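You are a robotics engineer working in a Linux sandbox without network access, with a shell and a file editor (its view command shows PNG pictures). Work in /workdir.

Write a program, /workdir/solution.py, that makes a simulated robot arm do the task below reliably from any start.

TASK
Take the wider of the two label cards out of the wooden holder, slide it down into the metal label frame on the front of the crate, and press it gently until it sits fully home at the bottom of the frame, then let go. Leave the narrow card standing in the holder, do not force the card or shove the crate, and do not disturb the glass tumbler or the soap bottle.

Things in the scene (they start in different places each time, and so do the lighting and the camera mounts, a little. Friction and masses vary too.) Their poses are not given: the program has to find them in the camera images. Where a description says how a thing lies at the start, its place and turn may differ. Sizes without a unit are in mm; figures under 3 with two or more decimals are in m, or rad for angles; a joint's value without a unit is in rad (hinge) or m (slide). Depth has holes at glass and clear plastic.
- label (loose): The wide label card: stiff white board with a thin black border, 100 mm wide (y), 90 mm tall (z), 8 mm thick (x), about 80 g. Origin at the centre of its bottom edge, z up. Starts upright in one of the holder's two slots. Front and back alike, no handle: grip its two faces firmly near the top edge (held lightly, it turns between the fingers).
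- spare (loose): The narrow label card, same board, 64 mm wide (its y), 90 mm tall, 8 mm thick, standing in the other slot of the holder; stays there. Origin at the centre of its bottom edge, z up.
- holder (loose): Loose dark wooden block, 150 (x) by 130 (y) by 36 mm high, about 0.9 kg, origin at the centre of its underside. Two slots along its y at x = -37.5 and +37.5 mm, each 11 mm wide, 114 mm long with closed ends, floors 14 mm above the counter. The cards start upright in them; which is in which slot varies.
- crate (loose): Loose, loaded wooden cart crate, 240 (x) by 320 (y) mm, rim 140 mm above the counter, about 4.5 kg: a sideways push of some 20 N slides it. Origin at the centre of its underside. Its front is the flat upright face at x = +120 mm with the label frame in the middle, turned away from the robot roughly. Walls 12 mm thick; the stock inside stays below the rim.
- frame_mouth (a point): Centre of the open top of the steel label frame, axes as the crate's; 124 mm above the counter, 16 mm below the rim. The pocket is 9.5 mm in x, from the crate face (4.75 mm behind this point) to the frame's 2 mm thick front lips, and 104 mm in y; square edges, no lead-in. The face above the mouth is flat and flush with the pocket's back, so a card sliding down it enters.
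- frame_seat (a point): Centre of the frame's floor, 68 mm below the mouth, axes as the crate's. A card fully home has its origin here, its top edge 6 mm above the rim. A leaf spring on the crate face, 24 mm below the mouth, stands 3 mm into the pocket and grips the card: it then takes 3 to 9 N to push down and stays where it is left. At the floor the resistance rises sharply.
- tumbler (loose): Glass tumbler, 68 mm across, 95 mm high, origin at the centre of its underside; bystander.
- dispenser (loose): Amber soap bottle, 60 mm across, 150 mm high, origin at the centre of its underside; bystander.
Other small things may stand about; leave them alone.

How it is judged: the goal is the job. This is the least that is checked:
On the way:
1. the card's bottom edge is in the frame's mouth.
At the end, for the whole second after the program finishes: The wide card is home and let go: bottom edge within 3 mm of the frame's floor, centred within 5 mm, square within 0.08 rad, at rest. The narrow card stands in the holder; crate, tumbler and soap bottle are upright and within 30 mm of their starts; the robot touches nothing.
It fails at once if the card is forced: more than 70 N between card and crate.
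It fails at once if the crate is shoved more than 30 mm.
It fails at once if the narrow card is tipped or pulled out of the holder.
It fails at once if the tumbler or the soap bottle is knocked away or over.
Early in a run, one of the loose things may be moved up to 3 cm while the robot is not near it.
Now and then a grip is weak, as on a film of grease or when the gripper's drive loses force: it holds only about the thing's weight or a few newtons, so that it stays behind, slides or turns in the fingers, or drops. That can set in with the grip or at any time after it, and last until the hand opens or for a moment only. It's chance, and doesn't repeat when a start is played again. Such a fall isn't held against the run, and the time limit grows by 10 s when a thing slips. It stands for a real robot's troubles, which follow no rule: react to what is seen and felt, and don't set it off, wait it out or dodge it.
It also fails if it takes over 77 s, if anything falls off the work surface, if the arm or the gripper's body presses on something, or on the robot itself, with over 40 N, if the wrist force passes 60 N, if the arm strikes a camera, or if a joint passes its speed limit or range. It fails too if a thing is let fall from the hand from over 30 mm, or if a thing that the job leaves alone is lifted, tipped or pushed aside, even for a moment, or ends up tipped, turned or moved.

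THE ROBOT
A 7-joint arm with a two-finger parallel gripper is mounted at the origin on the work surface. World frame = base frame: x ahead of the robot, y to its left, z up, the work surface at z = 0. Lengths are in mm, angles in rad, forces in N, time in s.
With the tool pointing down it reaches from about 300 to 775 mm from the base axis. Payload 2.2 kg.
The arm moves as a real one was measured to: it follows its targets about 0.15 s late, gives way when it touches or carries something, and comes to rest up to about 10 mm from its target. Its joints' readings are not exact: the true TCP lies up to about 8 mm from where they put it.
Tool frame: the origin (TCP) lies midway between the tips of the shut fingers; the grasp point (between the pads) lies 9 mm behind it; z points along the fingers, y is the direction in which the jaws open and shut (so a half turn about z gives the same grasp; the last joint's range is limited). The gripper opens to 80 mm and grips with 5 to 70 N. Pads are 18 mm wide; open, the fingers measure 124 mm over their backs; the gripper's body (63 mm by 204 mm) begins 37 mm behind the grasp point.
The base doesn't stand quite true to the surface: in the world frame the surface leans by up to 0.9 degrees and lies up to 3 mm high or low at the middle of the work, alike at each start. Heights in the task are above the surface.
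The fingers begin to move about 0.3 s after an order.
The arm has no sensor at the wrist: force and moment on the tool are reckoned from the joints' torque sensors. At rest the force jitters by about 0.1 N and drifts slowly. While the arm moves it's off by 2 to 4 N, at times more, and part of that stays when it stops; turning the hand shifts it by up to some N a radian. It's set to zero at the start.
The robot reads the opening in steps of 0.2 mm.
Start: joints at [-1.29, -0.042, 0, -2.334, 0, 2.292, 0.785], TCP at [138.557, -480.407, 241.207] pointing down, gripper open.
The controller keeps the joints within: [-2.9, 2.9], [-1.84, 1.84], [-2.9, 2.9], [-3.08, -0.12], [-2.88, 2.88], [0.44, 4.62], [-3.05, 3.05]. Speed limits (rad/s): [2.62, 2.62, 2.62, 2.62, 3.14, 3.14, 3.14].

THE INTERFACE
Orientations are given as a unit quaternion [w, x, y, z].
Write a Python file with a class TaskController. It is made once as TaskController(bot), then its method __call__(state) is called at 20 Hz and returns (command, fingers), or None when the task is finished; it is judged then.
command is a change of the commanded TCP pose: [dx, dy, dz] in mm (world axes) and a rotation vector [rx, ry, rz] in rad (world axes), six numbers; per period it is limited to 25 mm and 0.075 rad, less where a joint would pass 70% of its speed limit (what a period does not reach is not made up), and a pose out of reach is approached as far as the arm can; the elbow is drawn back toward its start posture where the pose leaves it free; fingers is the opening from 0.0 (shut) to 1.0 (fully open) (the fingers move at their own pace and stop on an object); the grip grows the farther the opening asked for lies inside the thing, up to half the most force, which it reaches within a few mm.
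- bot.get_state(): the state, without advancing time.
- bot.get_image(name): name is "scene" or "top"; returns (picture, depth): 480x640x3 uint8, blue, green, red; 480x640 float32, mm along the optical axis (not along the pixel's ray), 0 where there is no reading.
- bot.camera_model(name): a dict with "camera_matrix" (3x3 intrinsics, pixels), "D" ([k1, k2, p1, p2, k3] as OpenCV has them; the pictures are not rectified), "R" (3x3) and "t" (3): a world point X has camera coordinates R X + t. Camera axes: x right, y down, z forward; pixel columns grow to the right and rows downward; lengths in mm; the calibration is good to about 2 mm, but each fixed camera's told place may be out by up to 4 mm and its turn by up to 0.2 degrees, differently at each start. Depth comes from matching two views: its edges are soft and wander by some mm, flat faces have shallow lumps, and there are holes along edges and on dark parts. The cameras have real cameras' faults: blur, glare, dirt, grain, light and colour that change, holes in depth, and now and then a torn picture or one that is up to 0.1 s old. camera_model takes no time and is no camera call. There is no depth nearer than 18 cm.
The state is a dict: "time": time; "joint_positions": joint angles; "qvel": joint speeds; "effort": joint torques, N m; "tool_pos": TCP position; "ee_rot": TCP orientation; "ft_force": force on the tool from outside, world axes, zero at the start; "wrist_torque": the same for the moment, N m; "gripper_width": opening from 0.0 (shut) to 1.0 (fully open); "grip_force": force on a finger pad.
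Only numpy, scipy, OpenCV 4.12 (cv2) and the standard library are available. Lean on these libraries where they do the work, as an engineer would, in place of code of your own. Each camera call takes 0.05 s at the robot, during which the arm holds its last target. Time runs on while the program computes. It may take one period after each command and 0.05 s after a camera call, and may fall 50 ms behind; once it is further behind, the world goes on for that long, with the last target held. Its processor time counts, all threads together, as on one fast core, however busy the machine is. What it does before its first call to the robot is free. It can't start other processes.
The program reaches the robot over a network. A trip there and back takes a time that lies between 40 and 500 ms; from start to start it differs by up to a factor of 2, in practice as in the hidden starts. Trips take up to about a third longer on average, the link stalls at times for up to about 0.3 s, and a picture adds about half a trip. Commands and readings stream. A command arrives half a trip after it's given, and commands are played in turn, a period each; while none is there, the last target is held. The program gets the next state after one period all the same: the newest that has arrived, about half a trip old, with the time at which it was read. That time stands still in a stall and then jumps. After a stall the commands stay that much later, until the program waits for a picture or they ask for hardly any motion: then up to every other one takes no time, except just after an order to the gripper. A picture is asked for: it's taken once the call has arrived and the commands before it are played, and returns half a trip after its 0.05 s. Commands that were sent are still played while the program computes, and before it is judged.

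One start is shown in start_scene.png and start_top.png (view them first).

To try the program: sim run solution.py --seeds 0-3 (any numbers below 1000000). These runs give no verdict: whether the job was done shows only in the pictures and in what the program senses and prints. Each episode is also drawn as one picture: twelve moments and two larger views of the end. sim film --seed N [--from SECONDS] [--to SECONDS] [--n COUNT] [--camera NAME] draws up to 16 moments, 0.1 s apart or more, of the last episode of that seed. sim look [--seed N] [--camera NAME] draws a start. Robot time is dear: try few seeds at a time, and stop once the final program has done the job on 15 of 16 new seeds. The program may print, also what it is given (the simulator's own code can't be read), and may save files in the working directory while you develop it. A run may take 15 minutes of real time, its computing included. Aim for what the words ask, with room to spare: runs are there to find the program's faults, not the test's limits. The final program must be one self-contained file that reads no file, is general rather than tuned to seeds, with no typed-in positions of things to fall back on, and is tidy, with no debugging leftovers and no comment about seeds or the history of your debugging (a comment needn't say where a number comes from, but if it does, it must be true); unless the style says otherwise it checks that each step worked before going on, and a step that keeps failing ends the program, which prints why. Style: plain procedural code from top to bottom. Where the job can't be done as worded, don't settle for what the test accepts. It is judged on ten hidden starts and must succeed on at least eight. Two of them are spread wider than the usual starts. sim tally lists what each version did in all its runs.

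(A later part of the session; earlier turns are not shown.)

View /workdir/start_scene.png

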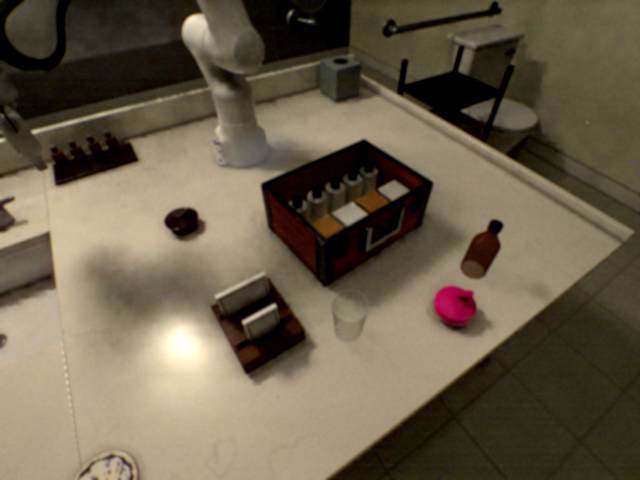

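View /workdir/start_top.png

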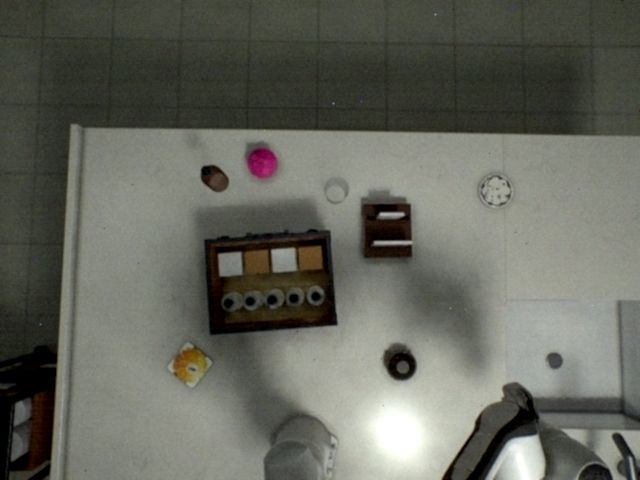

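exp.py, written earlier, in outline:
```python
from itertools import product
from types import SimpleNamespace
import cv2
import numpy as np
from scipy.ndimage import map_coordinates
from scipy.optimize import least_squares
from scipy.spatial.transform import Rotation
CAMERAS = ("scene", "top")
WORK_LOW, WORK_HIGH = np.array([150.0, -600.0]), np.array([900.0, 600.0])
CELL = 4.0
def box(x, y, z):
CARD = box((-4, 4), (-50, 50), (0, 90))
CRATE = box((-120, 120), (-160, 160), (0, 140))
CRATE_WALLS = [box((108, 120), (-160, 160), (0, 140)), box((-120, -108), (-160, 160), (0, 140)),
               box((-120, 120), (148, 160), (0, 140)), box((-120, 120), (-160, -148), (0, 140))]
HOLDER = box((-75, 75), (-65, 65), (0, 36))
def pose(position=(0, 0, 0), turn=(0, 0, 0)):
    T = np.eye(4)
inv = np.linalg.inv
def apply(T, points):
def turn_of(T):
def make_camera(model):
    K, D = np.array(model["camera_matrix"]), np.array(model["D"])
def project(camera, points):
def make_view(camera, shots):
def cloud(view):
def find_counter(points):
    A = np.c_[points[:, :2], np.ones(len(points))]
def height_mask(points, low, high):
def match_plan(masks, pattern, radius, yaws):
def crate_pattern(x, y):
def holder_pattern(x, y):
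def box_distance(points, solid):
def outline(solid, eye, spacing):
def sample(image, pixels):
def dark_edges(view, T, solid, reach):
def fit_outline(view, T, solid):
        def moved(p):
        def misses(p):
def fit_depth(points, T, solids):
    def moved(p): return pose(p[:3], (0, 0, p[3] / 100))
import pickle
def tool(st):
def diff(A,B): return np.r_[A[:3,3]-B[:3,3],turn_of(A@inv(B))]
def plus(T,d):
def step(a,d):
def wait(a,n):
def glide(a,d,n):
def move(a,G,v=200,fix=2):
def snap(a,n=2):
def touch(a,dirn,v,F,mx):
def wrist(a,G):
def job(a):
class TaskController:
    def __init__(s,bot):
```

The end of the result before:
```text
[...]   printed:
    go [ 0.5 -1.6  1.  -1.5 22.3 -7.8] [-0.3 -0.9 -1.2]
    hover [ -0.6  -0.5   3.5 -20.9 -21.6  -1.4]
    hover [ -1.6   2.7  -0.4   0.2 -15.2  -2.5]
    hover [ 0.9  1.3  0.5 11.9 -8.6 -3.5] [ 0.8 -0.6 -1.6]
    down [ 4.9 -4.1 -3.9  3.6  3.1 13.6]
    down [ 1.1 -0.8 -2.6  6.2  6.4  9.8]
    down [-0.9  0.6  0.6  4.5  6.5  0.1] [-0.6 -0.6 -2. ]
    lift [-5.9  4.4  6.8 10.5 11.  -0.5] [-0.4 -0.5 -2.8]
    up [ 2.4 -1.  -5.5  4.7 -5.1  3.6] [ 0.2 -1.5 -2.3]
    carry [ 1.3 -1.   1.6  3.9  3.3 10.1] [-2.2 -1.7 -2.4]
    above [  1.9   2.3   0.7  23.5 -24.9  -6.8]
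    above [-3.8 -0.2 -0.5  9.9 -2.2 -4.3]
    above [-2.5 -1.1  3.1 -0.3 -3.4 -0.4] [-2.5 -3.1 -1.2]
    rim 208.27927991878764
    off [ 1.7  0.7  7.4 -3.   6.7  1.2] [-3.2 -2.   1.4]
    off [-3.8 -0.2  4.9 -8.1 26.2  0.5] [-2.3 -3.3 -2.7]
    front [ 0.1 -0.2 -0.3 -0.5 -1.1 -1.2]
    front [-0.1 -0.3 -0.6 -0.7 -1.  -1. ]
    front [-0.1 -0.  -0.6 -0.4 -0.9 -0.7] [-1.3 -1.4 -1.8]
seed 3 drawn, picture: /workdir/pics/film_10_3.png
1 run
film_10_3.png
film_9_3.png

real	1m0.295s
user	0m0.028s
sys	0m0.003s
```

View /workdir/pics/film_10_3.png

```bash
cd /workdir; cat > t2.py <<'E'
from exp import *
import sys
np.set_printoptions(precision=1,suppress=True,linewidth=200,floatmode='fixed',sign=' ')
d=pickle.load(open('data/exp%s.pkl'%sys.argv[1],'rb'))
for i,(tag,st,cmd,f) in enumerate(d['log']):
    if tag in sys.argv[2:] and i%2==0:
        F=d['ex']['Hs' if tag in('go','hover','down','close','lift') else 'Cs'][0];R=F[:3,:3]
        T=tool(st);e=diff(cmd,T)
        print(tag,'%.2f'%st['time'],(inv(F)@T)[:3,3],'e',e[:3]@R,e[3:]@R*1e3,'F',st['ft_force']@R,'M',st['wrist_torque']@R*100,'%.1f %.1f %.1f'%(f*80,st['gripper_width']*80,st['grip_force']))
ims=[]
for tag,st,sh in d['ims'][1:]:
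    r=[]
    for c in CAMERAS:
        u=project(make_camera(d['cam'][c]),st['tool_pos']-[0,0,25])
        im=cv2.resize(cv2.getRectSubPix(sh[c][0][0],(130,130),tuple(u.round())),None,fx=3,fy=3,interpolation=cv2.INTER_CUBIC)
        p=(project(make_camera(d['cam'][c]),st['tool_pos'])-u.round()+65)*3
        cv2.circle(im,tuple(p.astype(int)),2,(0,0,255));cv2.putText(im,tag,(5,15),0,.6,(0,255,0));r.append(im)
    ims.append(np.vstack(r))
cv2.imwrite('o.png',np.vstack([np.hstack(ims[:5]),np.hstack(ims[5:10])]))
E
python3 t2.py 0 down close lift above rim face slide
```

View /workdir/o.png

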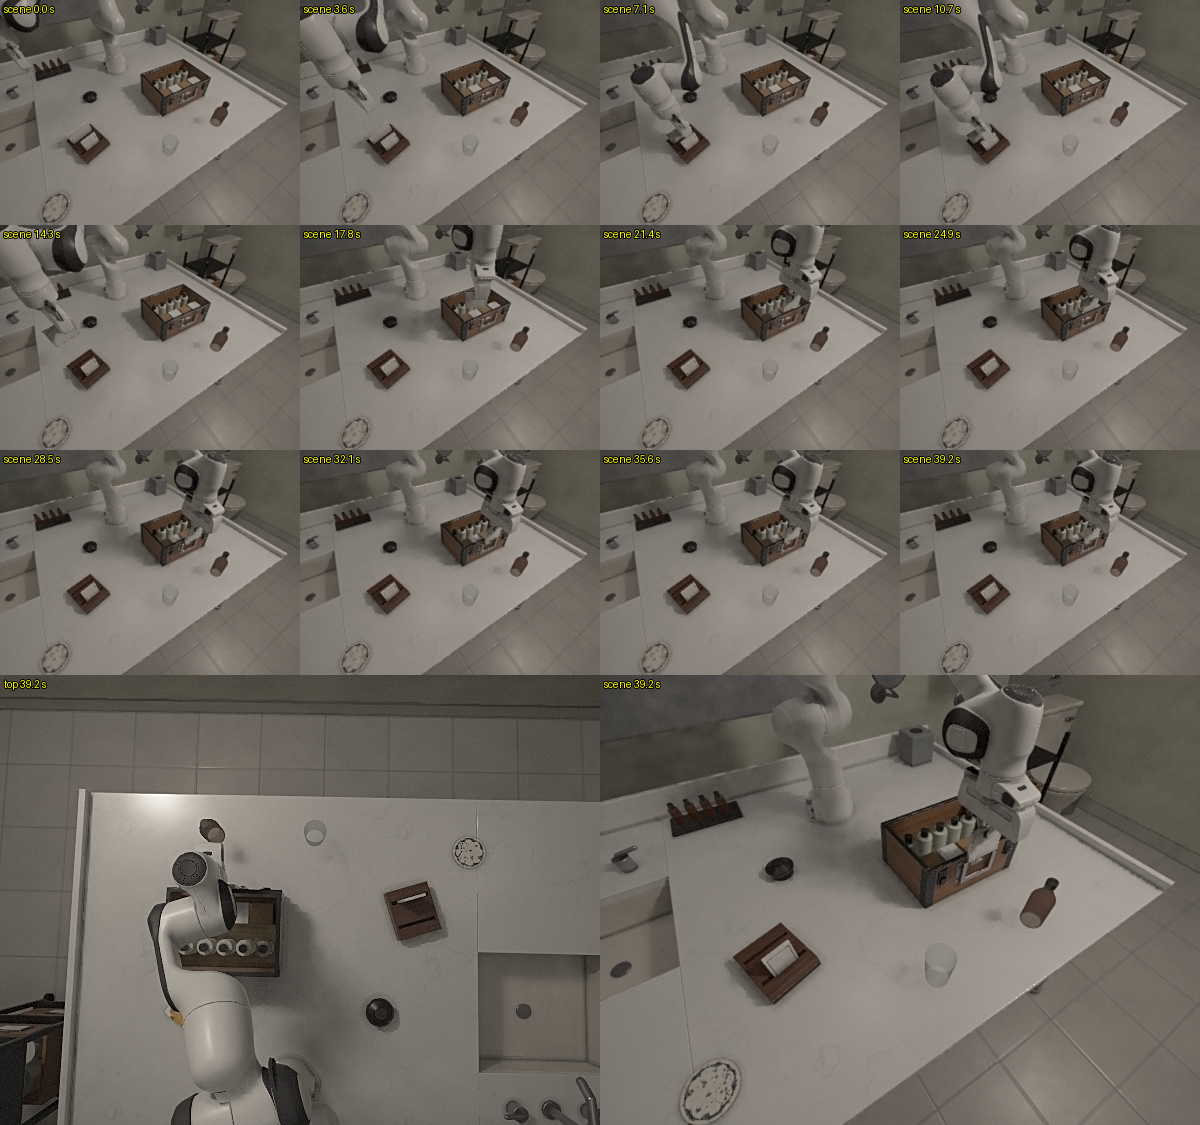

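```text
down 6.33 [-39.0  -2.0 126.8] e [-0.2  2.1  2.0] [-15.0 -20.2 -13.6] F [ 1.0 -0.5 -1.2] M [  2.9 -11.8   4.4] 40.0 39.9 0.0
down 6.42 [-39.0  -1.9 126.7] e [-0.0  2.2 -4.0] [-13.8 -21.9 -14.0] F [ 0.9 -0.7 -1.0] M [ -0.9 -12.1   4.5] 40.0 39.9 0.0
down 6.53 [-39.4  -1.3 125.8] e [  0.6   1.8 -11.4] [-12.6 -23.8 -13.7] F [ 0.5 -0.3 -0.4] M [-0.0 -9.2  2.0] 40.0 39.9 0.0
down 6.62 [-40.4   0.5 123.0] e [  1.9   0.2 -17.6] [-11.9 -25.6 -12.8] F [ 0.6  0.4  0.2] M [ 2.8 -8.8  2.1] 40.0 39.9 0.0
down 6.72 [-41.7   2.8 117.7] e [  3.4  -2.0 -20.7] [-11.6 -26.3 -11.6] F [-0.2 -0.0 -0.6] M [ 3.2 -3.6 -1.0] 40.0 39.9 0.0
down 6.83 [-42.2   4.3 109.5] e [  4.1  -3.3 -18.5] [-12.1 -25.6 -10.0] F [-1.3 -0.7 -1.4] M [ 0.8  3.2 -5.2] 40.0 39.9 0.0
down 6.92 [-42.2   4.9 100.0] e [  4.1  -3.8 -11.3] [-13.5 -23.7  -7.9] F [-0.9 -0.1 -1.7] M [ 4.6  1.2 -4.5] 40.0 39.9 0.0
down 7.03 [-42.0   5.0  91.9] e [ 4.0 -4.0 -3.3] [-14.5 -21.2  -5.7] F [-0.8 -1.2 -1.4] M [-5.9  0.1 -1.2] 40.0 39.9 0.0
down 7.12 [-41.9   5.0  87.8] e [ 3.9 -3.9  0.8] [-14.2 -19.3  -4.1] F [-0.8 -1.6 -2.0] M [-6.9  0.7 -0.5] 40.0 39.9 0.0
down 7.22 [-41.6   4.6  87.7] e [ 3.5 -3.5  0.9] [-12.9 -17.8  -3.0] F [ 0.5 -1.1 -1.3] M [-4.7 -7.5  2.8] 40.0 39.9 0.0
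down 7.32 [-41.2   4.4  88.0] e [ 3.2 -3.4  0.7] [-12.3 -17.1  -2.2] F [-0.4 -1.1 -1.5] M [-3.0 -1.6 -0.7] 40.0 39.9 0.0
down 7.42 [-41.1   4.4  88.0] e [ 4.9 -6.1 -1.3] [-10.1 -16.1   5.3] F [-0.6 -0.9 -1.4] M [-2.0  0.6 -1.6] 40.0 39.9 0.0
down 7.53 [-41.1   4.4  88.0] e [ 6.6 -8.8 -3.2] [ -7.9 -15.3  12.9] F [-0.7 -1.1 -1.6] M [-1.3 -0.5 -1.8] 40.0 39.9 0.0
down 7.62 [-41.0   4.1  88.2] e [ 6.4 -8.5 -3.4] [ -7.1 -15.1  13.0] F [-0.6 -0.8 -1.6] M [ 1.7  1.9 -0.3] 40.0 39.9 0.0
down 7.72 [-39.9   2.4  88.7] e [ 5.3 -6.8 -3.9] [ -4.7 -13.6  10.8] F [-0.4 -0.9 -0.7] M [-3.1 -2.5 -0.8] 40.0 39.9 0.0
down 7.83 [-38.9   0.7  87.9] e [ 4.3 -5.1 -3.1] [ -3.7 -12.6   8.6] F [-0.2 -0.5 -1.4] M [ 1.6 -3.8  0.6] 40.0 39.9 0.0
down 7.92 [-38.6   0.0  86.6] e [ 4.0 -4.4 -1.9] [ -4.4 -12.9   7.7] F [-0.2 -0.8 -1.3] M [-0.1 -3.8 -0.3] 40.0 39.9 0.0
down 8.03 [-38.4  -0.2  86.1] e [ 4.3 -4.8 -2.6] [ -0.8 -10.9  12.2] F [-0.2 -0.4 -1.0] M [ 0.2 -1.9  0.1] 40.0 39.9 0.0
down 8.12 [-38.2  -0.3  86.2] e [ 4.5 -5.2 -4.0] [ 3.4 -8.6 16.9] F [-0.5 -0.6 -1.1] M [ 0.6  0.6 -2.4] 40.0 39.9 0.0
down 8.22 [-38.0  -0.4  86.2] e [ 4.3 -5.0 -4.0] [ 3.6 -8.4 15.3] F [-0.5 -0.5 -1.6] M [ 3.7 -1.0 -1.1] 40.0 39.9 0.0
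down 8.32 [-37.6  -0.9  85.5] e [ 3.9 -4.5 -3.3] [ 3.2 -8.1 11.3] F [-0.6 -0.8 -1.3] M [ 0.3  0.3 -1.4] 40.0 39.9 0.0
down 8.42 [-37.3  -1.5  84.4] e [ 3.6 -4.0 -2.1] [ 2.4 -8.1  8.9] F [-0.6 -1.2 -1.7] M [-2.7 -0.9 -0.8] 40.0 39.9 0.0
down 8.53 [-37.1  -1.9  83.5] e [ 3.4 -3.5 -1.3] [ 1.9 -8.1  7.8] F [-0.8 -0.3 -2.0] M [ 5.4  2.3 -2.7] 40.0 39.9 0.0
close 9.21 [-36.7  -2.3  83.6] e [ 3.0 -3.2 -1.4] [ 2.5 -7.8  6.9] F [-0.5  0.2 -1.7] M [ 8.2 -0.8 -2.4] 38.6 39.9 0.0
close 9.30 [-36.7  -2.3  83.6] e [ 3.0 -3.2 -1.4] [ 2.5 -7.8  6.9] F [-0.5  0.4 -1.7] M [ 9.1 -0.5 -1.7] 35.9 39.9 0.0
close 9.41 [-36.7  -2.3  83.6] e [ 3.0 -3.2 -1.4] [ 2.4 -7.8  7.0] F [-0.4  0.4 -2.0] M [ 9.0 -1.5 -1.9] 33.1 39.9 0.0
close 9.51 [-36.7  -2.3  83.6] e [ 3.0 -3.2 -1.4] [ 2.4 -7.7  7.0] F [-0.5  0.4 -1.8] M [ 9.7 -0.0 -2.8] 30.3 39.9 0.0
close 9.60 [-36.7  -2.3  83.6] e [ 3.0 -3.2 -1.4] [ 2.3 -7.7  7.0] F [-0.6  0.3 -1.8] M [ 9.2 -0.5 -2.5] 27.6 38.4 0.0
close 9.71 [-36.7  -2.2  83.6] e [ 3.0 -3.2 -1.3] [ 2.3 -7.7  7.0] F [-0.5  0.3 -1.7] M [ 8.0 -1.0 -1.6] 24.8 35.6 0.0
close 9.80 [-36.7  -2.2  83.6] e [ 3.0 -3.2 -1.3] [ 2.3 -7.8  7.0] F [-0.4  0.2 -1.8] M [ 7.4 -0.9 -3.1] 22.1 33.0 0.0
close 9.91 [-36.7  -2.2  83.6] e [ 3.0 -3.2 -1.3] [ 2.2 -7.8  7.0] F [-0.5  0.3 -1.6] M [ 8.8 -0.8 -2.4] 19.3 30.1 0.0
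close 10.01 [-36.7  -2.2  83.5] e [ 3.0 -3.2 -1.3] [ 2.2 -7.8  7.0] F [-0.5  0.3 -1.6] M [ 9.3  0.6 -1.7] 16.6 27.3 0.0
close 10.11 [-36.7  -2.2  83.5] e [ 3.0 -3.2 -1.3] [ 2.2 -7.8  7.0] F [-0.4  0.4 -1.8] M [ 8.6 -1.2 -1.8] 13.8 24.6 0.0
close 10.21 [-36.7  -2.2  83.5] e [ 3.0 -3.2 -1.3] [ 2.2 -7.8  7.0] F [-0.4  0.3 -1.7] M [ 8.4 -0.0 -2.9] 11.0 21.8 0.0
close 10.30 [-36.7  -2.2  83.5] e [ 3.0 -3.2 -1.3] [ 2.2 -7.8  7.0] F [-0.5  0.2 -1.7] M [ 8.2 -1.1 -2.5] 8.3 19.2 0.0
close 10.41 [-36.7  -2.2  83.5] e [ 3.0 -3.2 -1.3] [ 2.2 -7.8  7.0] F [-0.5  0.3 -1.7] M [ 8.0 -0.5 -2.7] 5.5 16.3 0.0
close 10.51 [-36.7  -2.2  83.5] e [ 3.0 -3.2 -1.3] [ 2.2 -7.8  6.9] F [-0.5  0.3 -1.7] M [ 9.3  0.6 -2.5] 2.8 13.5 0.0
close 10.61 [-36.7  -2.3  83.5] e [ 3.0 -3.2 -1.3] [ 2.2 -7.8  6.9] F [-0.4  0.3 -1.7] M [ 9.2  0.3 -3.0] 0.0 10.7 0.0
close 10.70 [-36.7  -2.3  83.5] e [ 3.0 -3.2 -1.3] [ 2.2 -7.8  7.0] F [-0.7  0.1 -1.6] M [ 6.5 10.3 -2.8] 0.0 8.3 2.8
close 10.80 [-37.0  -2.5  83.5] e [ 3.3 -3.0 -1.3] [ 2.4 -8.1  6.2] F [-1.1  0.9 -0.9] M [ 21.5  14.6   2.2] 0.0 7.6 34.9
close 10.91 [-37.0  -2.4  83.5] e [ 3.3 -3.0 -1.3] [ 2.5 -8.2  5.9] F [-1.0  0.6 -0.6] M [ 15.9  15.7   2.0] 0.0 7.6 34.9
close 11.01 [-37.0  -2.4  83.5] e [ 3.3 -3.0 -1.3] [ 2.5 -8.3  5.9] F [-0.9  0.7 -0.5] M [ 16.5  15.0   1.0] 0.0 7.6 34.9
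close 11.08 [-36.9  -2.4  83.5] e [ 3.2 -3.0 -1.3] [ 2.5 -8.3  5.9] F [-0.9  0.7 -0.5] M [ 18.4  14.5   0.9] 0.0 7.6 34.9
close 11.21 [-36.9  -2.4  83.5] e [ 3.2 -3.0 -1.3] [ 2.5 -8.3  5.8] F [-1.0  0.7 -0.4] M [ 19.3  15.7   0.6] 0.0 7.6 34.9
close 11.31 [-36.9  -2.4  83.5] e [ 3.2 -3.0 -1.3] [ 2.5 -8.3  5.8] F [-1.1  0.7 -0.4] M [ 21.1  16.7   0.1] 0.0 7.6 34.9
lift 12.03 [-36.9  -2.5  83.5] e [ 3.2 -3.0 -0.2] [ 2.7 -8.2  5.7] F [-1.2  0.8 -0.4] M [ 22.0  18.1   0.2] 0.0 7.6 34.9
lift 12.13 [-36.9  -2.5  83.5] e [ 3.1 -2.9  2.8] [ 3.2 -7.9  5.6] F [-1.2  1.0 -0.7] M [ 23.9  18.5   1.8] 0.0 7.6 34.9
lift 12.23 [-36.9  -2.5  83.6] e [ 3.0 -2.7  7.3] [ 4.0 -7.3  5.4] F [-1.2  0.4 -2.4] M [ 16.0  17.9   1.3] 0.0 7.6 34.9
lift 12.33 [-36.7  -3.2  84.1] e [ 2.8 -1.8 12.3] [ 6.2 -6.2  5.2] F [-1.6  0.3 -2.9] M [ 17.0  34.8   4.1] 0.0 7.6 34.9
lift 12.43 [-36.5  -4.8  85.3] e [  2.4   0.0  17.2] [10.0 -4.3  5.2] F [-2.7  0.4 -2.7] M [ 18.6  51.1   1.5] 0.0 7.6 34.9
lift 12.53 [-35.9  -6.7  87.9] e [  1.8   2.1  20.7] [13.5 -2.6  5.4] F [-2.3  0.9 -3.3] M [17.0 48.8 -0.1] 0.0 7.6 34.9
lift 12.63 [-35.4  -7.9  93.1] e [  1.1   3.5  21.4] [15.3 -2.0  5.4] F [-1.9 -0.6 -4.0] M [  7.6  46.1   1.4] 0.0 7.6 34.9
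lift 12.73 [-35.1  -8.3 100.0] e [  0.8   4.1  19.5] [16.3 -2.2  5.1] F [-2.7 -0.9 -3.1] M [ 2.8 51.6 -3.3] 0.0 7.6 34.9
lift 12.83 [-35.0  -8.3 107.1] e [  0.6   4.1  16.3] [16.6 -2.4  5.1] F [-1.1 -0.1 -1.9] M [ 7.5  4.4 -3.9] 0.0 7.6 34.9
lift 12.93 [-33.6  -8.1 113.6] e [-0.9  4.0 11.9] [ 18.6   0.5   5.3] F [-0.0 -0.5 -2.6] M [ 5.2 -3.1 -0.9] 0.0 7.6 34.9
lift 12.99 [-33.0  -7.7 116.5] e [-1.5  3.6  9.3] [ 18.5   0.9   4.9] F [-0.4 -0.0 -2.7] M [11.0 -1.6 -1.6] 0.0 7.6 34.9
lift 13.13 [-32.8  -7.1 120.1] e [-1.6  3.1  5.7] [ 17.2   0.2   4.8] F [-0.7 -0.6 -2.0] M [ 4.6  1.6 -2.8] 0.0 7.6 34.9
lift 13.23 [-33.1  -7.1 120.4] e [-1.4  3.0  5.4] [16.4 -0.4  5.2] F [-0.6 -0.5 -2.6] M [ 4.5  0.6 -0.7] 0.0 7.6 34.9
lift 13.33 [-33.3  -7.0 120.3] e [-1.2  2.9  5.5] [15.8 -0.9  5.4] F [-0.8 -0.2 -2.7] M [ 7.5  2.4 -2.0] 0.0 7.6 34.9
above 19.43 [114.0  -0.2 249.9] e [ 1.2  0.6  1.1] [-8.8 12.7 15.4] F [-2.6 -2.4 -1.6] M [-19.1  18.3   8.6] 0.0 7.6 34.9
above 19.52 [114.0  -0.2 249.9] e [ 1.5  0.3 -4.5] [-7.7 13.6 18.1] F [-2.6 -2.4 -1.7] M [-19.6  18.5   8.5] 0.0 7.6 34.9
above 19.63 [114.1  -0.4 249.5] e [  1.9   0.2 -11.6] [-5.5 14.4 21.2] F [-2.4 -2.6 -1.4] M [-20.8  17.0   7.8] 0.0 7.6 34.9
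above 19.73 [113.8  -1.1 246.5] e [  2.5   0.6 -14.2] [-2.4 10.6 21.9] F [-2.3 -1.9 -0.6] M [-15.6  14.4   7.5] 0.0 7.6 34.9
above 19.83 [113.1  -2.0 239.7] e [ 3.3  1.5 -8.3] [ 0.9 -0.3 19.3] F [-1.8 -2.0 -1.1] M [-14.5  12.0   6.5] 0.0 7.6 34.9
above 19.93 [112.3  -3.0 232.4] e [ 4.1  2.5 -1.0] [  4.2 -12.0  16.6] F [-2.7 -1.5 -2.0] M [-12.7  14.9   8.6] 0.0 7.6 34.9
above 20.03 [112.2  -3.5 228.9] e [ 4.2  3.0  2.5] [  6.3 -16.0  14.8] F [-3.1 -1.6 -1.7] M [-11.0  16.5  12.2] 0.0 7.6 34.9
above 20.13 [112.5  -3.5 228.9] e [ 3.9  2.9  2.6] [  8.1 -15.1  13.4] F [-3.2 -2.4 -1.7] M [-19.4  17.4  11.2] 0.0 7.6 34.9
above 20.23 [112.9  -3.2 229.2] e [ 3.8  3.0  2.4] [ 13.3 -17.5  11.2] F [-3.6 -2.5 -1.4] M [-17.4  20.2  12.7] 0.0 7.6 34.9
above 20.33 [113.1  -3.3 229.1] e [ 4.8  4.6  2.9] [ 31.2 -34.0   5.9] F [-4.1 -2.5 -1.4] M [-17.0  23.4  14.5] 0.0 7.6 34.9
above 20.43 [114.2  -3.1 229.3] e [ 4.1  4.9  2.9] [ 34.4 -33.5   4.8] F [-3.4 -2.2 -2.4] M [-21.1  20.9  11.8] 0.0 7.6 34.9
above 20.53 [116.7  -1.6 230.2] e [ 1.5  3.4  2.0] [ 25.8 -22.8   6.6] F [-2.5 -2.7 -2.0] M [-22.7  13.3   8.1] 0.0 7.6 34.9
above 20.62 [118.0  -0.9 230.6] e [ 0.3  2.7  1.6] [ 20.4 -17.9   7.8] F [-2.0 -3.0 -2.1] M [-25.4  12.2   5.7] 0.0 7.6 34.9
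above 20.73 [118.4  -0.8 230.4] e [-0.1  2.6  1.8] [ 18.6 -16.8   8.4] F [-2.7 -2.7 -1.6] M [-21.1  16.8   8.6] 0.0 7.6 34.9
above 20.83 [118.4  -0.8 230.2] e [-0.7  2.5  1.9] [ 19.8 -17.1   8.0] F [-2.7 -2.7 -2.1] M [-24.2  17.7   7.6] 0.0 7.6 34.9
above 20.93 [118.4  -0.6 230.1] e [-3.3  2.2  1.7] [ 26.5 -18.7   5.1] F [-2.3 -2.7 -1.8] M [-22.1  15.6   7.2] 0.0 7.6 34.9
above 21.02 [118.3  -0.4 229.8] e [-3.8  1.9  1.9] [ 26.7 -19.2   5.0] F [-2.1 -2.4 -1.6] M [-22.7  13.8   6.9] 0.0 7.6 34.9
above 21.13 [ 117.6    0.1  228.2] e [-3.1  1.4  3.4] [ 21.8 -20.3   6.6] F [-2.9 -2.4 -1.7] M [-20.8  18.9   9.4] 0.0 7.6 34.9
above 21.23 [ 117.1    0.1  226.9] e [-2.6  1.4  4.8] [ 19.1 -20.9   7.5] F [-2.9 -2.7 -1.4] M [-22.6  19.9   9.7] 0.0 7.6 34.9
above 21.33 [ 117.1    0.1  226.7] e [-2.6  1.4  5.0] [ 18.2 -20.6   7.9] F [-2.7 -2.9 -1.2] M [-21.8  17.2   9.5] 0.0 7.6 34.9
rim 22.02 [ 117.3    0.2  227.1] e [-2.7  1.4  4.0] [ 18.2 -19.6   8.2] F [-2.4 -2.9 -1.1] M [-22.3  14.3   7.1] 0.0 7.6 34.9
rim 22.12 [ 117.2    0.2  227.1] e [-2.7  1.3  3.0] [ 18.2 -19.6   8.2] F [-2.3 -3.0 -1.1] M [-24.0  15.3   8.2] 0.0 7.6 34.9
rim 22.22 [ 117.1    0.1  226.8] e [-2.6  1.4  2.3] [ 18.1 -19.8   8.3] F [-2.4 -2.9 -0.9] M [-22.3  14.3   7.1] 0.0 7.6 34.9
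rim 22.32 [116.8  -0.0 226.1] e [-2.3  1.6  2.1] [ 18.2 -19.9   8.3] F [-2.0 -2.2 -0.9] M [-17.9  12.7   7.5] 0.0 7.6 34.9
rim 22.42 [116.5  -0.1 225.3] e [-2.0  1.7  1.9] [ 18.3 -19.8   8.2] F [-2.7 -2.1 -0.8] M [-17.1  17.9   9.6] 0.0 7.6 34.9
rim 22.52 [116.2  -0.2 224.5] e [-1.7  1.7  1.6] [ 18.4 -19.5   8.2] F [-2.4 -2.6 -1.1] M [-20.9  15.1   7.9] 0.0 7.6 34.9
rim 22.62 [116.0  -0.3 223.8] e [-1.5  1.8  1.4] [ 18.5 -19.2   8.2] F [-2.5 -2.7 -1.4] M [-23.0  17.1   8.5] 0.0 7.6 34.9
rim 22.72 [115.7  -0.4 223.1] e [-1.2  1.9  1.1] [ 18.5 -18.9   8.2] F [-2.5 -2.4 -1.2] M [-20.0  16.6   8.0] 0.0 7.6 34.9
rim 22.81 [115.5  -0.5 222.4] e [-1.0  2.0  0.8] [ 18.5 -18.6   8.3] F [-2.4 -1.8 -1.5] M [-16.7  16.2   8.6] 0.0 7.6 34.9
rim 22.92 [115.2  -0.6 221.6] e [-0.7  2.1  0.6] [ 18.6 -18.3   8.3] F [-2.0 -2.0 -1.5] M [-18.9  13.4   6.4] 0.0 7.6 34.9
rim 23.02 [115.0  -0.7 220.8] e [-0.5  2.2  0.3] [ 18.6 -18.0   8.3] F [-1.2 -2.4 -1.7] M [-21.8   8.6   3.0] 0.0 7.6 34.9
rim 23.11 [114.7  -0.8 220.2] e [-0.2  2.3 -0.0] [ 18.6 -17.7   8.3] F [-1.6 -2.2 -1.6] M [-20.4  11.0   4.4] 0.0 7.6 34.9
rim 23.22 [114.5  -0.9 219.4] e [ 0.1  2.5 -0.2] [ 18.6 -17.4   8.3] F [-1.2 -1.6 -1.7] M [-17.4   8.8   3.8] 0.0 7.6 34.9
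rim 23.32 [114.2  -1.0 218.7] e [ 0.3  2.6 -0.5] [ 18.6 -17.2   8.3] F [-0.8 -1.9 -1.5] M [-18.4   5.0   2.9] 0.0 7.6 34.9
rim 23.42 [113.9  -1.1 218.0] e [ 0.6  2.7 -0.8] [ 18.6 -16.9   8.3] F [-1.6 -2.4 -2.2] M [-23.2  11.9   4.5] 0.0 7.6 34.9
rim 23.51 [113.7  -1.2 217.3] e [ 0.8  2.8 -1.1] [ 18.6 -16.6   8.3] F [-1.7 -2.1 -2.3] M [-22.6  12.2   5.0] 0.0 7.6 34.9
rim 23.61 [113.4  -1.3 216.6] e [ 1.1  2.9 -1.4] [ 18.6 -16.3   8.3] F [-1.5 -2.4 -2.5] M [-25.2  11.4   3.7] 0.0 7.6 34.9
rim 23.71 [113.1  -1.4 215.9] e [ 1.4  3.0 -1.7] [ 18.6 -16.0   8.4] F [-1.9 -1.8 -2.0] M [-18.6  13.9   7.1] 0.0 7.6 34.9
rim 23.81 [112.9  -1.5 215.2] e [ 1.7  3.1 -2.0] [ 18.5 -15.8   8.4] F [-2.5 -1.9 -1.8] M [-19.6  17.5   9.2] 0.0 7.6 34.9
rim 23.91 [112.6  -1.6 214.5] e [ 1.9  3.2 -2.3] [ 18.5 -15.5   8.4] F [-2.7 -2.1 -1.5] M [-19.3  18.2   9.4] 0.0 7.6 34.9
rim 24.02 [112.3  -1.7 213.8] e [ 2.2  3.3 -2.6] [ 18.4 -15.2   8.4] F [-2.5 -2.0 -1.2] M [-17.7  18.6   9.5] 0.0 7.6 34.9
rim 24.12 [112.1  -1.8 213.0] e [ 2.5  3.4 -2.8] [ 18.4 -14.9   8.4] F [-2.2 -1.7 -1.8] M [-18.0  15.2   6.8] 0.0 7.6 34.9
rim 24.22 [111.9  -1.9 212.1] e [ 2.6  3.4 -2.9] [ 18.3 -14.8   8.4] F [-3.1 -1.8 -1.7] M [-17.5  20.4  10.5] 0.0 7.6 34.9
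rim 24.32 [111.9  -1.9 211.1] e [ 2.6  3.4 -2.9] [ 18.3 -14.8   8.3] F [-3.0 -1.4 -1.4] M [-13.6  20.5  10.5] 0.0 7.6 34.9
rim 24.42 [112.0  -1.6 210.8] e [ 2.5  3.1 -3.6] [ 18.0 -14.2   8.3] F [-3.2 -1.4 -0.0] M [-23.6  29.9  10.0] 0.0 7.6 34.9
rim 24.52 [112.0  -1.6 210.7] e [ 2.5  3.1 -4.5] [ 18.2 -14.0   8.5] F [-3.1 -1.4  0.6] M [-19.7  31.7   7.6] 0.0 7.6 34.9
rim 24.62 [112.0  -1.5 210.6] e [ 2.5  3.0 -5.4] [ 18.1 -13.5   8.6] F [-3.2 -1.4  1.6] M [-21.7  35.0   8.7] 0.0 7.6 34.9
rim 24.72 [112.0  -1.4 210.5] e [ 2.5  2.9 -6.3] [ 18.1 -13.1   8.6] F [-3.5 -1.4  2.3] M [-25.1  40.8   8.6] 0.0 7.6 34.9
rim 24.82 [112.0  -1.3 210.4] e [ 2.5  2.9 -7.2] [ 18.1 -12.6   8.7] F [-3.7 -1.5  3.1] M [-28.4  45.0   7.5] 0.0 7.6 35.0
rim 24.92 [112.1  -1.3 210.3] e [ 2.5  2.8 -8.1] [ 18.1 -12.2   8.7] F [-4.1 -1.4  4.0] M [-28.0  52.6   9.1] 0.0 7.6 35.0
rim 25.01 [112.1  -1.2 210.3] e [ 2.5  2.7 -9.1] [ 18.1 -11.9   8.6] F [-4.2 -1.3  5.0] M [-30.0  55.5   7.5] 0.0 7.6 35.0
rim 25.12 [112.1  -1.1 210.2] e [  2.4   2.6 -10.0] [ 18.0 -11.6   8.6] F [-4.5 -1.0  6.0] M [-30.8  64.3   9.1] 0.0 7.6 35.0
rim 25.22 [112.1  -1.1 210.1] e [  2.4   2.6 -10.0] [ 18.0 -11.2   8.5] F [-4.5 -1.2  6.9] M [-31.5  68.8   9.1] 0.0 7.6 35.0
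rim 25.32 [112.1  -1.1 210.1] e [ 2.4  2.6 -9.9] [ 18.0 -11.0   8.3] F [-4.7 -1.2  7.5] M [-35.3  73.6   9.2] 0.0 7.6 35.0
rim 25.41 [112.1  -1.0 210.1] e [ 2.4  2.6 -9.9] [ 18.0 -11.0   8.3] F [-4.8 -1.2  7.8] M [-34.1  75.2   9.9] 0.0 7.6 35.0
rim 25.52 [112.1  -1.0 210.1] e [ 2.4  2.6 -9.9] [ 18.0 -11.0   8.3] F [-4.9 -1.3  7.9] M [-36.7  76.6   9.4] 0.0 7.6 35.0
rim 25.62 [112.1  -1.0 210.1] e [ 2.4  2.6 -9.9] [ 17.9 -10.9   8.3] F [-4.8 -1.3  8.0] M [-37.7  77.5   8.7] 0.0 7.6 35.0
face 30.48 [142.8  -1.0 202.7] e [-1.0  2.5  0.7] [  5.6  19.1   6.5] F [-1.3 -1.7 -1.7] M [-18.0   8.9   4.5] 0.0 7.6 34.9
face 30.58 [142.8  -1.0 202.7] e [-2.0  2.5  0.7] [  5.6  19.1   6.5] F [-1.3 -1.6 -1.7] M [-17.7   9.6   5.1] 0.0 7.6 34.9
face 30.68 [142.7  -0.8 202.7] e [-2.9  2.3  0.7] [  5.6  19.1   6.2] F [-1.3 -1.5 -1.7] M [-16.6   9.8   4.7] 0.0 7.6 34.9
face 30.77 [142.5  -0.5 202.7] e [-3.7  2.1  0.7] [  5.7  18.6   5.7] F [-1.6 -1.5 -1.4] M [-15.8  11.6   5.6] 0.0 7.6 34.9
face 30.88 [142.2  -0.2 202.6] e [-4.4  1.7  0.8] [  5.8  17.8   5.1] F [-1.7 -1.7 -1.0] M [-14.7  11.0   5.1] 0.0 7.6 34.9
face 30.98 [ 141.8    0.1  202.3] e [-5.1  1.5  1.1] [  6.0  17.1   4.7] F [-1.9 -1.6 -0.9] M [-15.0  11.8   6.3] 0.0 7.6 34.9
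face 31.08 [ 141.3    0.2  201.8] e [-5.5  1.3  1.6] [  6.3  15.9   4.3] F [-1.5 -1.6 -1.6] M [-17.6  10.2   4.6] 0.0 7.6 34.9
face 31.18 [ 140.8    0.3  201.3] e [-6.0  1.3  2.1] [  6.5  14.9   4.0] F [-1.3 -2.2 -1.4] M [-19.5   8.8   2.7] 0.0 7.6 34.9
face 31.28 [ 140.3    0.4  200.8] e [-6.5  1.1  2.6] [  6.8  13.7   3.7] F [-2.1 -2.0 -1.9] M [-20.0  12.2   6.3] 0.0 7.6 34.9
face 31.38 [ 139.7    0.5  200.3] e [-6.9  1.0  3.1] [  7.1  12.5   3.3] F [-1.8 -2.1 -2.1] M [-22.4  12.4   6.3] 0.0 7.6 34.9
face 31.48 [ 139.1    0.7  199.7] e [-7.4  0.8  3.7] [  7.4  11.3   2.8] F [-1.9 -1.9 -2.1] M [-20.0  12.0   7.1] 0.0 7.6 34.9
face 31.58 [ 138.6    0.9  199.2] e [-7.8  0.7  4.2] [  7.7  10.1   2.4] F [-2.2 -2.4 -1.5] M [-21.4  14.3   7.9] 0.0 7.6 34.9
face 31.68 [ 138.0    1.0  198.7] e [-8.2  0.5  4.8] [ 8.0  8.9  2.0] F [-2.2 -2.4 -1.8] M [-23.0  14.2   6.7] 0.0 7.6 34.9
face 31.78 [ 137.4    1.2  198.1] e [-8.7  0.4  5.3] [ 8.2  7.7  1.6] F [-2.3 -3.0 -1.4] M [-25.3  14.1   7.4] 0.0 7.6 34.9
face 31.88 [ 136.8    1.3  197.7] e [-9.0  0.2  5.8] [ 8.5  6.5  1.2] F [-2.2 -2.8 -1.6] M [-24.5  11.9   6.9] 0.0 7.6 34.9
face 31.98 [ 136.0    1.3  197.5] e [-9.2  0.2  6.0] [ 8.8  5.5  0.8] F [-1.2 -2.0 -2.0] M [-20.9   7.8   4.1] 0.0 7.6 34.9
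face 32.08 [ 135.0    1.3  197.6] e [-9.2  0.2  5.9] [ 9.0  4.8  0.3] F [-2.0 -1.9 -2.3] M [-21.9  11.3   6.0] 0.0 7.6 34.9
face 32.18 [ 133.8    1.3  197.7] e [-9.0  0.2  5.7] [ 9.2  4.0 -0.1] F [-1.9 -1.7 -2.4] M [-20.6  11.4   7.0] 0.0 7.6 34.9
face 32.28 [ 132.6    1.3  197.9] e [-8.9  0.3  5.6] [ 9.4  3.1 -0.5] F [-3.0 -2.1 -2.7] M [-25.0  17.8  10.1] 0.0 7.6 34.9
face 32.38 [ 131.5    1.2  197.9] e [-8.8  0.3  5.5] [ 9.7  2.3 -0.8] F [-2.0 -2.6 -2.8] M [-22.9 -10.8   4.3] 0.0 7.6 34.9
face 32.48 [ 131.2    1.1  198.2] e [-9.4  0.4  5.2] [ 9.8  2.3 -0.9] F [-1.4 -2.6 -3.0] M [-21.3 -31.2   3.0] 0.0 7.6 34.9
face 32.58 [ 130.9    1.0  198.3] e [-10.1   0.5   5.1] [ 9.9  2.2 -0.9] F [-0.8 -2.5 -3.1] M [-18.4 -48.4   1.5] 0.0 7.6 35.0
face 32.68 [ 130.6    1.0  198.3] e [-10.8   0.5   5.1] [10.0  2.0 -1.1] F [-0.1 -2.5 -3.0] M [-18.4 -71.2   1.4] 0.0 7.6 35.0
face 32.78 [ 130.3    1.0  198.3] e [-11.5   0.5   5.1] [10.2  1.8 -1.3] F [ 0.8 -2.5 -3.1] M [-14.7 -93.3  -0.1] 0.0 7.6 35.1
face 32.88 [ 129.9    1.0  198.3] e [-12.1   0.5   5.1] [10.4  1.5 -1.5] F [ 2.0 -2.4 -3.7] M [ -14.1 -116.7    0.7] 0.0 7.6 35.1
face 32.98 [ 129.6    1.0  198.3] e [-12.8   0.5   5.1] [10.6  1.3 -1.7] F [ 3.1 -1.9 -3.7] M [ -10.5 -141.5   -1.7] 0.0 7.6 35.2
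face 33.08 [ 129.4    1.0  198.4] e [-13.7   0.6   5.0] [10.5  2.0 -1.7] F [ 3.4 -1.4 -3.5] M [  -4.0 -149.8   -1.1] 0.0 7.6 35.2
face 33.18 [ 129.1    1.0  198.4] e [-14.4   0.5   5.0] [10.3  3.2 -1.9] F [ 4.0 -1.6 -3.8] M [  -7.5 -162.1   -1.8] 0.0 7.6 35.3
face 33.28 [ 128.8    1.0  198.4] e [-15.0   0.5   5.0] [ 9.9  4.7 -2.1] F [ 4.8 -1.2 -4.1] M [  -6.9 -177.2   -1.8] 0.0 7.8 35.4
face 33.38 [ 128.5    1.0  198.5] e [-14.7   0.5   5.0] [ 9.5  6.2 -2.3] F [ 4.9 -1.9 -4.2] M [ -11.4 -185.6   -3.2] 0.0 7.8 35.5
face 33.48 [ 128.1    1.0  198.5] e [-14.4   0.5   5.0] [ 9.1  8.0 -2.5] F [ 5.0 -1.8 -4.8] M [ -11.9 -197.0   -1.6] 0.0 7.8 35.6
face 33.58 [ 128.0    1.0  198.5] e [-14.2   0.5   4.9] [ 8.7  9.3 -2.6] F [ 5.4 -2.1 -4.9] M [ -13.2 -199.9   -2.6] 0.0 7.8 35.7
face 33.68 [ 127.9    1.0  198.5] e [-14.2   0.5   4.9] [ 8.6 10.1 -2.6] F [ 5.2 -1.8 -5.1] M [ -12.1 -197.3   -1.2] 0.0 7.8 35.7
face 33.78 [ 128.0    1.1  198.5] e [-14.2   0.5   4.9] [ 8.6 10.2 -2.7] F [ 5.2 -1.7 -5.1] M [ -12.2 -197.1   -2.5] 0.0 7.8 35.6
slide 34.47 [ 128.0    1.0  198.5] e [-14.2   0.5   3.9] [ 8.7 10.3 -2.7] F [ 5.3 -1.6 -5.0] M [ -10.7 -196.6   -1.5] 0.0 7.8 35.6
slide 34.57 [ 128.0    1.0  198.5] e [-14.2   0.5   3.0] [ 8.7 10.4 -2.7] F [ 5.3 -1.7 -4.7] M [ -12.3 -197.0   -2.2] 0.0 7.8 35.6
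slide 34.67 [ 128.0    1.0  198.4] e [-14.2   0.5   2.0] [ 8.6 10.8 -2.6] F [ 5.1 -1.7 -3.7] M [ -13.8 -191.5   -2.8] 0.0 7.8 35.6
slide 34.76 [ 128.0    1.0  198.4] e [-14.3   0.5   1.0] [ 8.4 11.3 -2.6] F [ 5.3 -1.7 -3.1] M [ -14.0 -189.7   -2.0] 0.0 7.8 35.6
slide 34.87 [ 128.1    1.0  198.4] e [-14.3   0.5   0.1] [ 8.3 12.0 -2.6] F [ 5.1 -1.9 -2.0] M [ -16.5 -185.4   -3.7] 0.0 7.8 35.5
slide 34.96 [ 128.1    1.0  198.3] e [-14.3   0.5  -0.9] [ 8.1 12.6 -2.6] F [ 5.1 -2.0 -1.3] M [ -19.5 -183.4   -3.4] 0.0 7.8 35.5
slide 35.07 [ 128.1    0.9  198.2] e [-14.3   0.6  -1.8] [ 8.0 13.3 -2.4] F [ 4.8 -2.1 -0.6] M [ -18.2 -179.4   -0.9] 0.0 7.8 35.5
slide 35.17 [ 128.1    0.8  198.0] e [-14.3   0.7  -2.6] [ 7.8 13.8 -2.3] F [ 4.8 -2.2 -0.1] M [ -17.9 -178.1   -0.7] 0.0 7.8 35.4
slide 35.26 [ 128.1    0.7  197.7] e [-14.3   0.8  -3.2] [ 7.7 14.3 -2.2] F [ 4.6 -2.1  0.1] M [ -17.5 -180.4   -0.5] 0.0 7.8 35.4
slide 35.37 [ 127.9    0.6  197.1] e [-14.2   0.9  -3.7] [ 7.4 15.2 -2.1] F [ 5.1 -2.3  1.1] M [ -14.6 -184.9   -0.6] 0.0 7.8 35.5
slide 35.47 [ 127.8    0.6  196.6] e [-14.1   1.0  -4.2] [ 7.1 16.2 -2.0] F [ 5.0 -2.2  1.4] M [ -11.7 -187.7    0.5] 0.0 7.8 35.5
slide 35.57 [ 127.8    0.5  196.1] e [-14.0   1.1  -4.7] [ 6.9 17.2 -2.0] F [ 5.5 -2.1  1.3] M [ -12.1 -193.8    0.3] 0.0 7.8 35.5
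slide 35.67 [ 127.7    0.4  195.6] e [-13.9   1.1  -5.1] [ 6.6 18.1 -1.9] F [ 6.1 -2.5  1.5] M [ -14.3 -199.6   -3.3] 0.0 7.8 35.5
slide 35.77 [ 127.6    0.3  195.1] e [-13.8   1.2  -5.6] [ 6.3 19.1 -1.8] F [ 6.5 -2.6  1.8] M [ -13.2 -206.0   -5.2] 0.0 7.8 35.6
slide 35.86 [ 127.5    0.3  194.6] e [-13.7   1.3  -6.2] [ 6.1 20.0 -1.8] F [ 6.9 -2.4  1.6] M [ -10.8 -211.0   -3.1] 0.0 7.8 35.6
slide 35.96 [ 127.4    0.2  194.1] e [-13.6   1.4  -6.7] [ 5.8 21.0 -1.7] F [ 6.5 -2.2  1.7] M [ -10.7 -210.7   -2.6] 0.0 7.8 35.6
slide 36.07 [ 127.3    0.1  193.5] e [-13.5   1.5  -7.1] [ 5.5 22.0 -1.6] F [ 6.7 -2.3  1.4] M [ -12.6 -214.2   -1.3] 0.0 7.8 35.6
slide 36.16 [ 127.2    0.0  193.1] e [-13.5   1.5  -7.7] [ 5.2 22.9 -1.5] F [ 6.2 -2.1  1.6] M [ -12.1 -213.4    0.9] 0.0 7.8 35.7
slide 36.26 [127.3  -0.1 192.8] e [-13.5   1.6  -8.4] [ 4.9 23.9 -1.3] F [ 5.7 -2.3  2.6] M [ -12.2 -206.5    2.5] 0.0 7.8 35.6
slide 36.36 [127.3  -0.2 192.6] e [-13.5   1.7  -9.2] [ 4.8 24.4 -1.2] F [ 5.4 -2.0  3.4] M [ -11.4 -200.9    4.1] 0.0 7.8 35.5
slide 36.47 [127.3  -0.3 192.4] e [-13.6   1.9 -10.0] [ 4.7 24.9 -0.9] F [ 5.3 -2.3  4.2] M [ -12.7 -198.7    5.1] 0.0 7.8 35.5
slide 36.57 [127.3  -0.5 192.2] e [-13.6   2.0 -10.8] [ 4.7 25.4 -0.7] F [ 5.5 -2.5  5.0] M [ -15.4 -197.5    4.6] 0.0 7.8 35.5
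slide 36.66 [127.4  -0.6 192.1] e [-13.6   2.2 -10.6] [ 4.6 25.8 -0.5] F [ 5.3 -2.7  6.0] M [ -16.1 -193.8    5.4] 0.0 7.8 35.5
slide 36.77 [127.4  -0.8 191.9] e [-13.6   2.3 -10.5] [ 4.5 26.3 -0.3] F [ 5.4 -2.9  6.2] M [ -16.6 -190.7    5.9] 0.0 7.8 35.4
slide 36.87 [127.4  -0.8 191.9] e [-13.7   2.3 -10.5] [ 4.5 26.4 -0.3] F [ 5.2 -3.0  6.2] M [ -18.2 -189.4    6.9] 0.0 7.8 35.4
slide 36.95 [127.4  -0.8 191.9] e [-13.7   2.3 -10.5] [ 4.5 26.4 -0.2] F [ 5.3 -3.0  6.1] M [ -18.5 -188.8    5.6] 0.0 7.8 35.4
slide 36.95 [127.4  -0.8 191.9] e [-13.7   2.3 -10.5] [ 4.5 26.4 -0.2] F [ 5.3 -3.0  6.1] M [ -18.5 -188.8    5.6] 0.0 7.8 35.4
```

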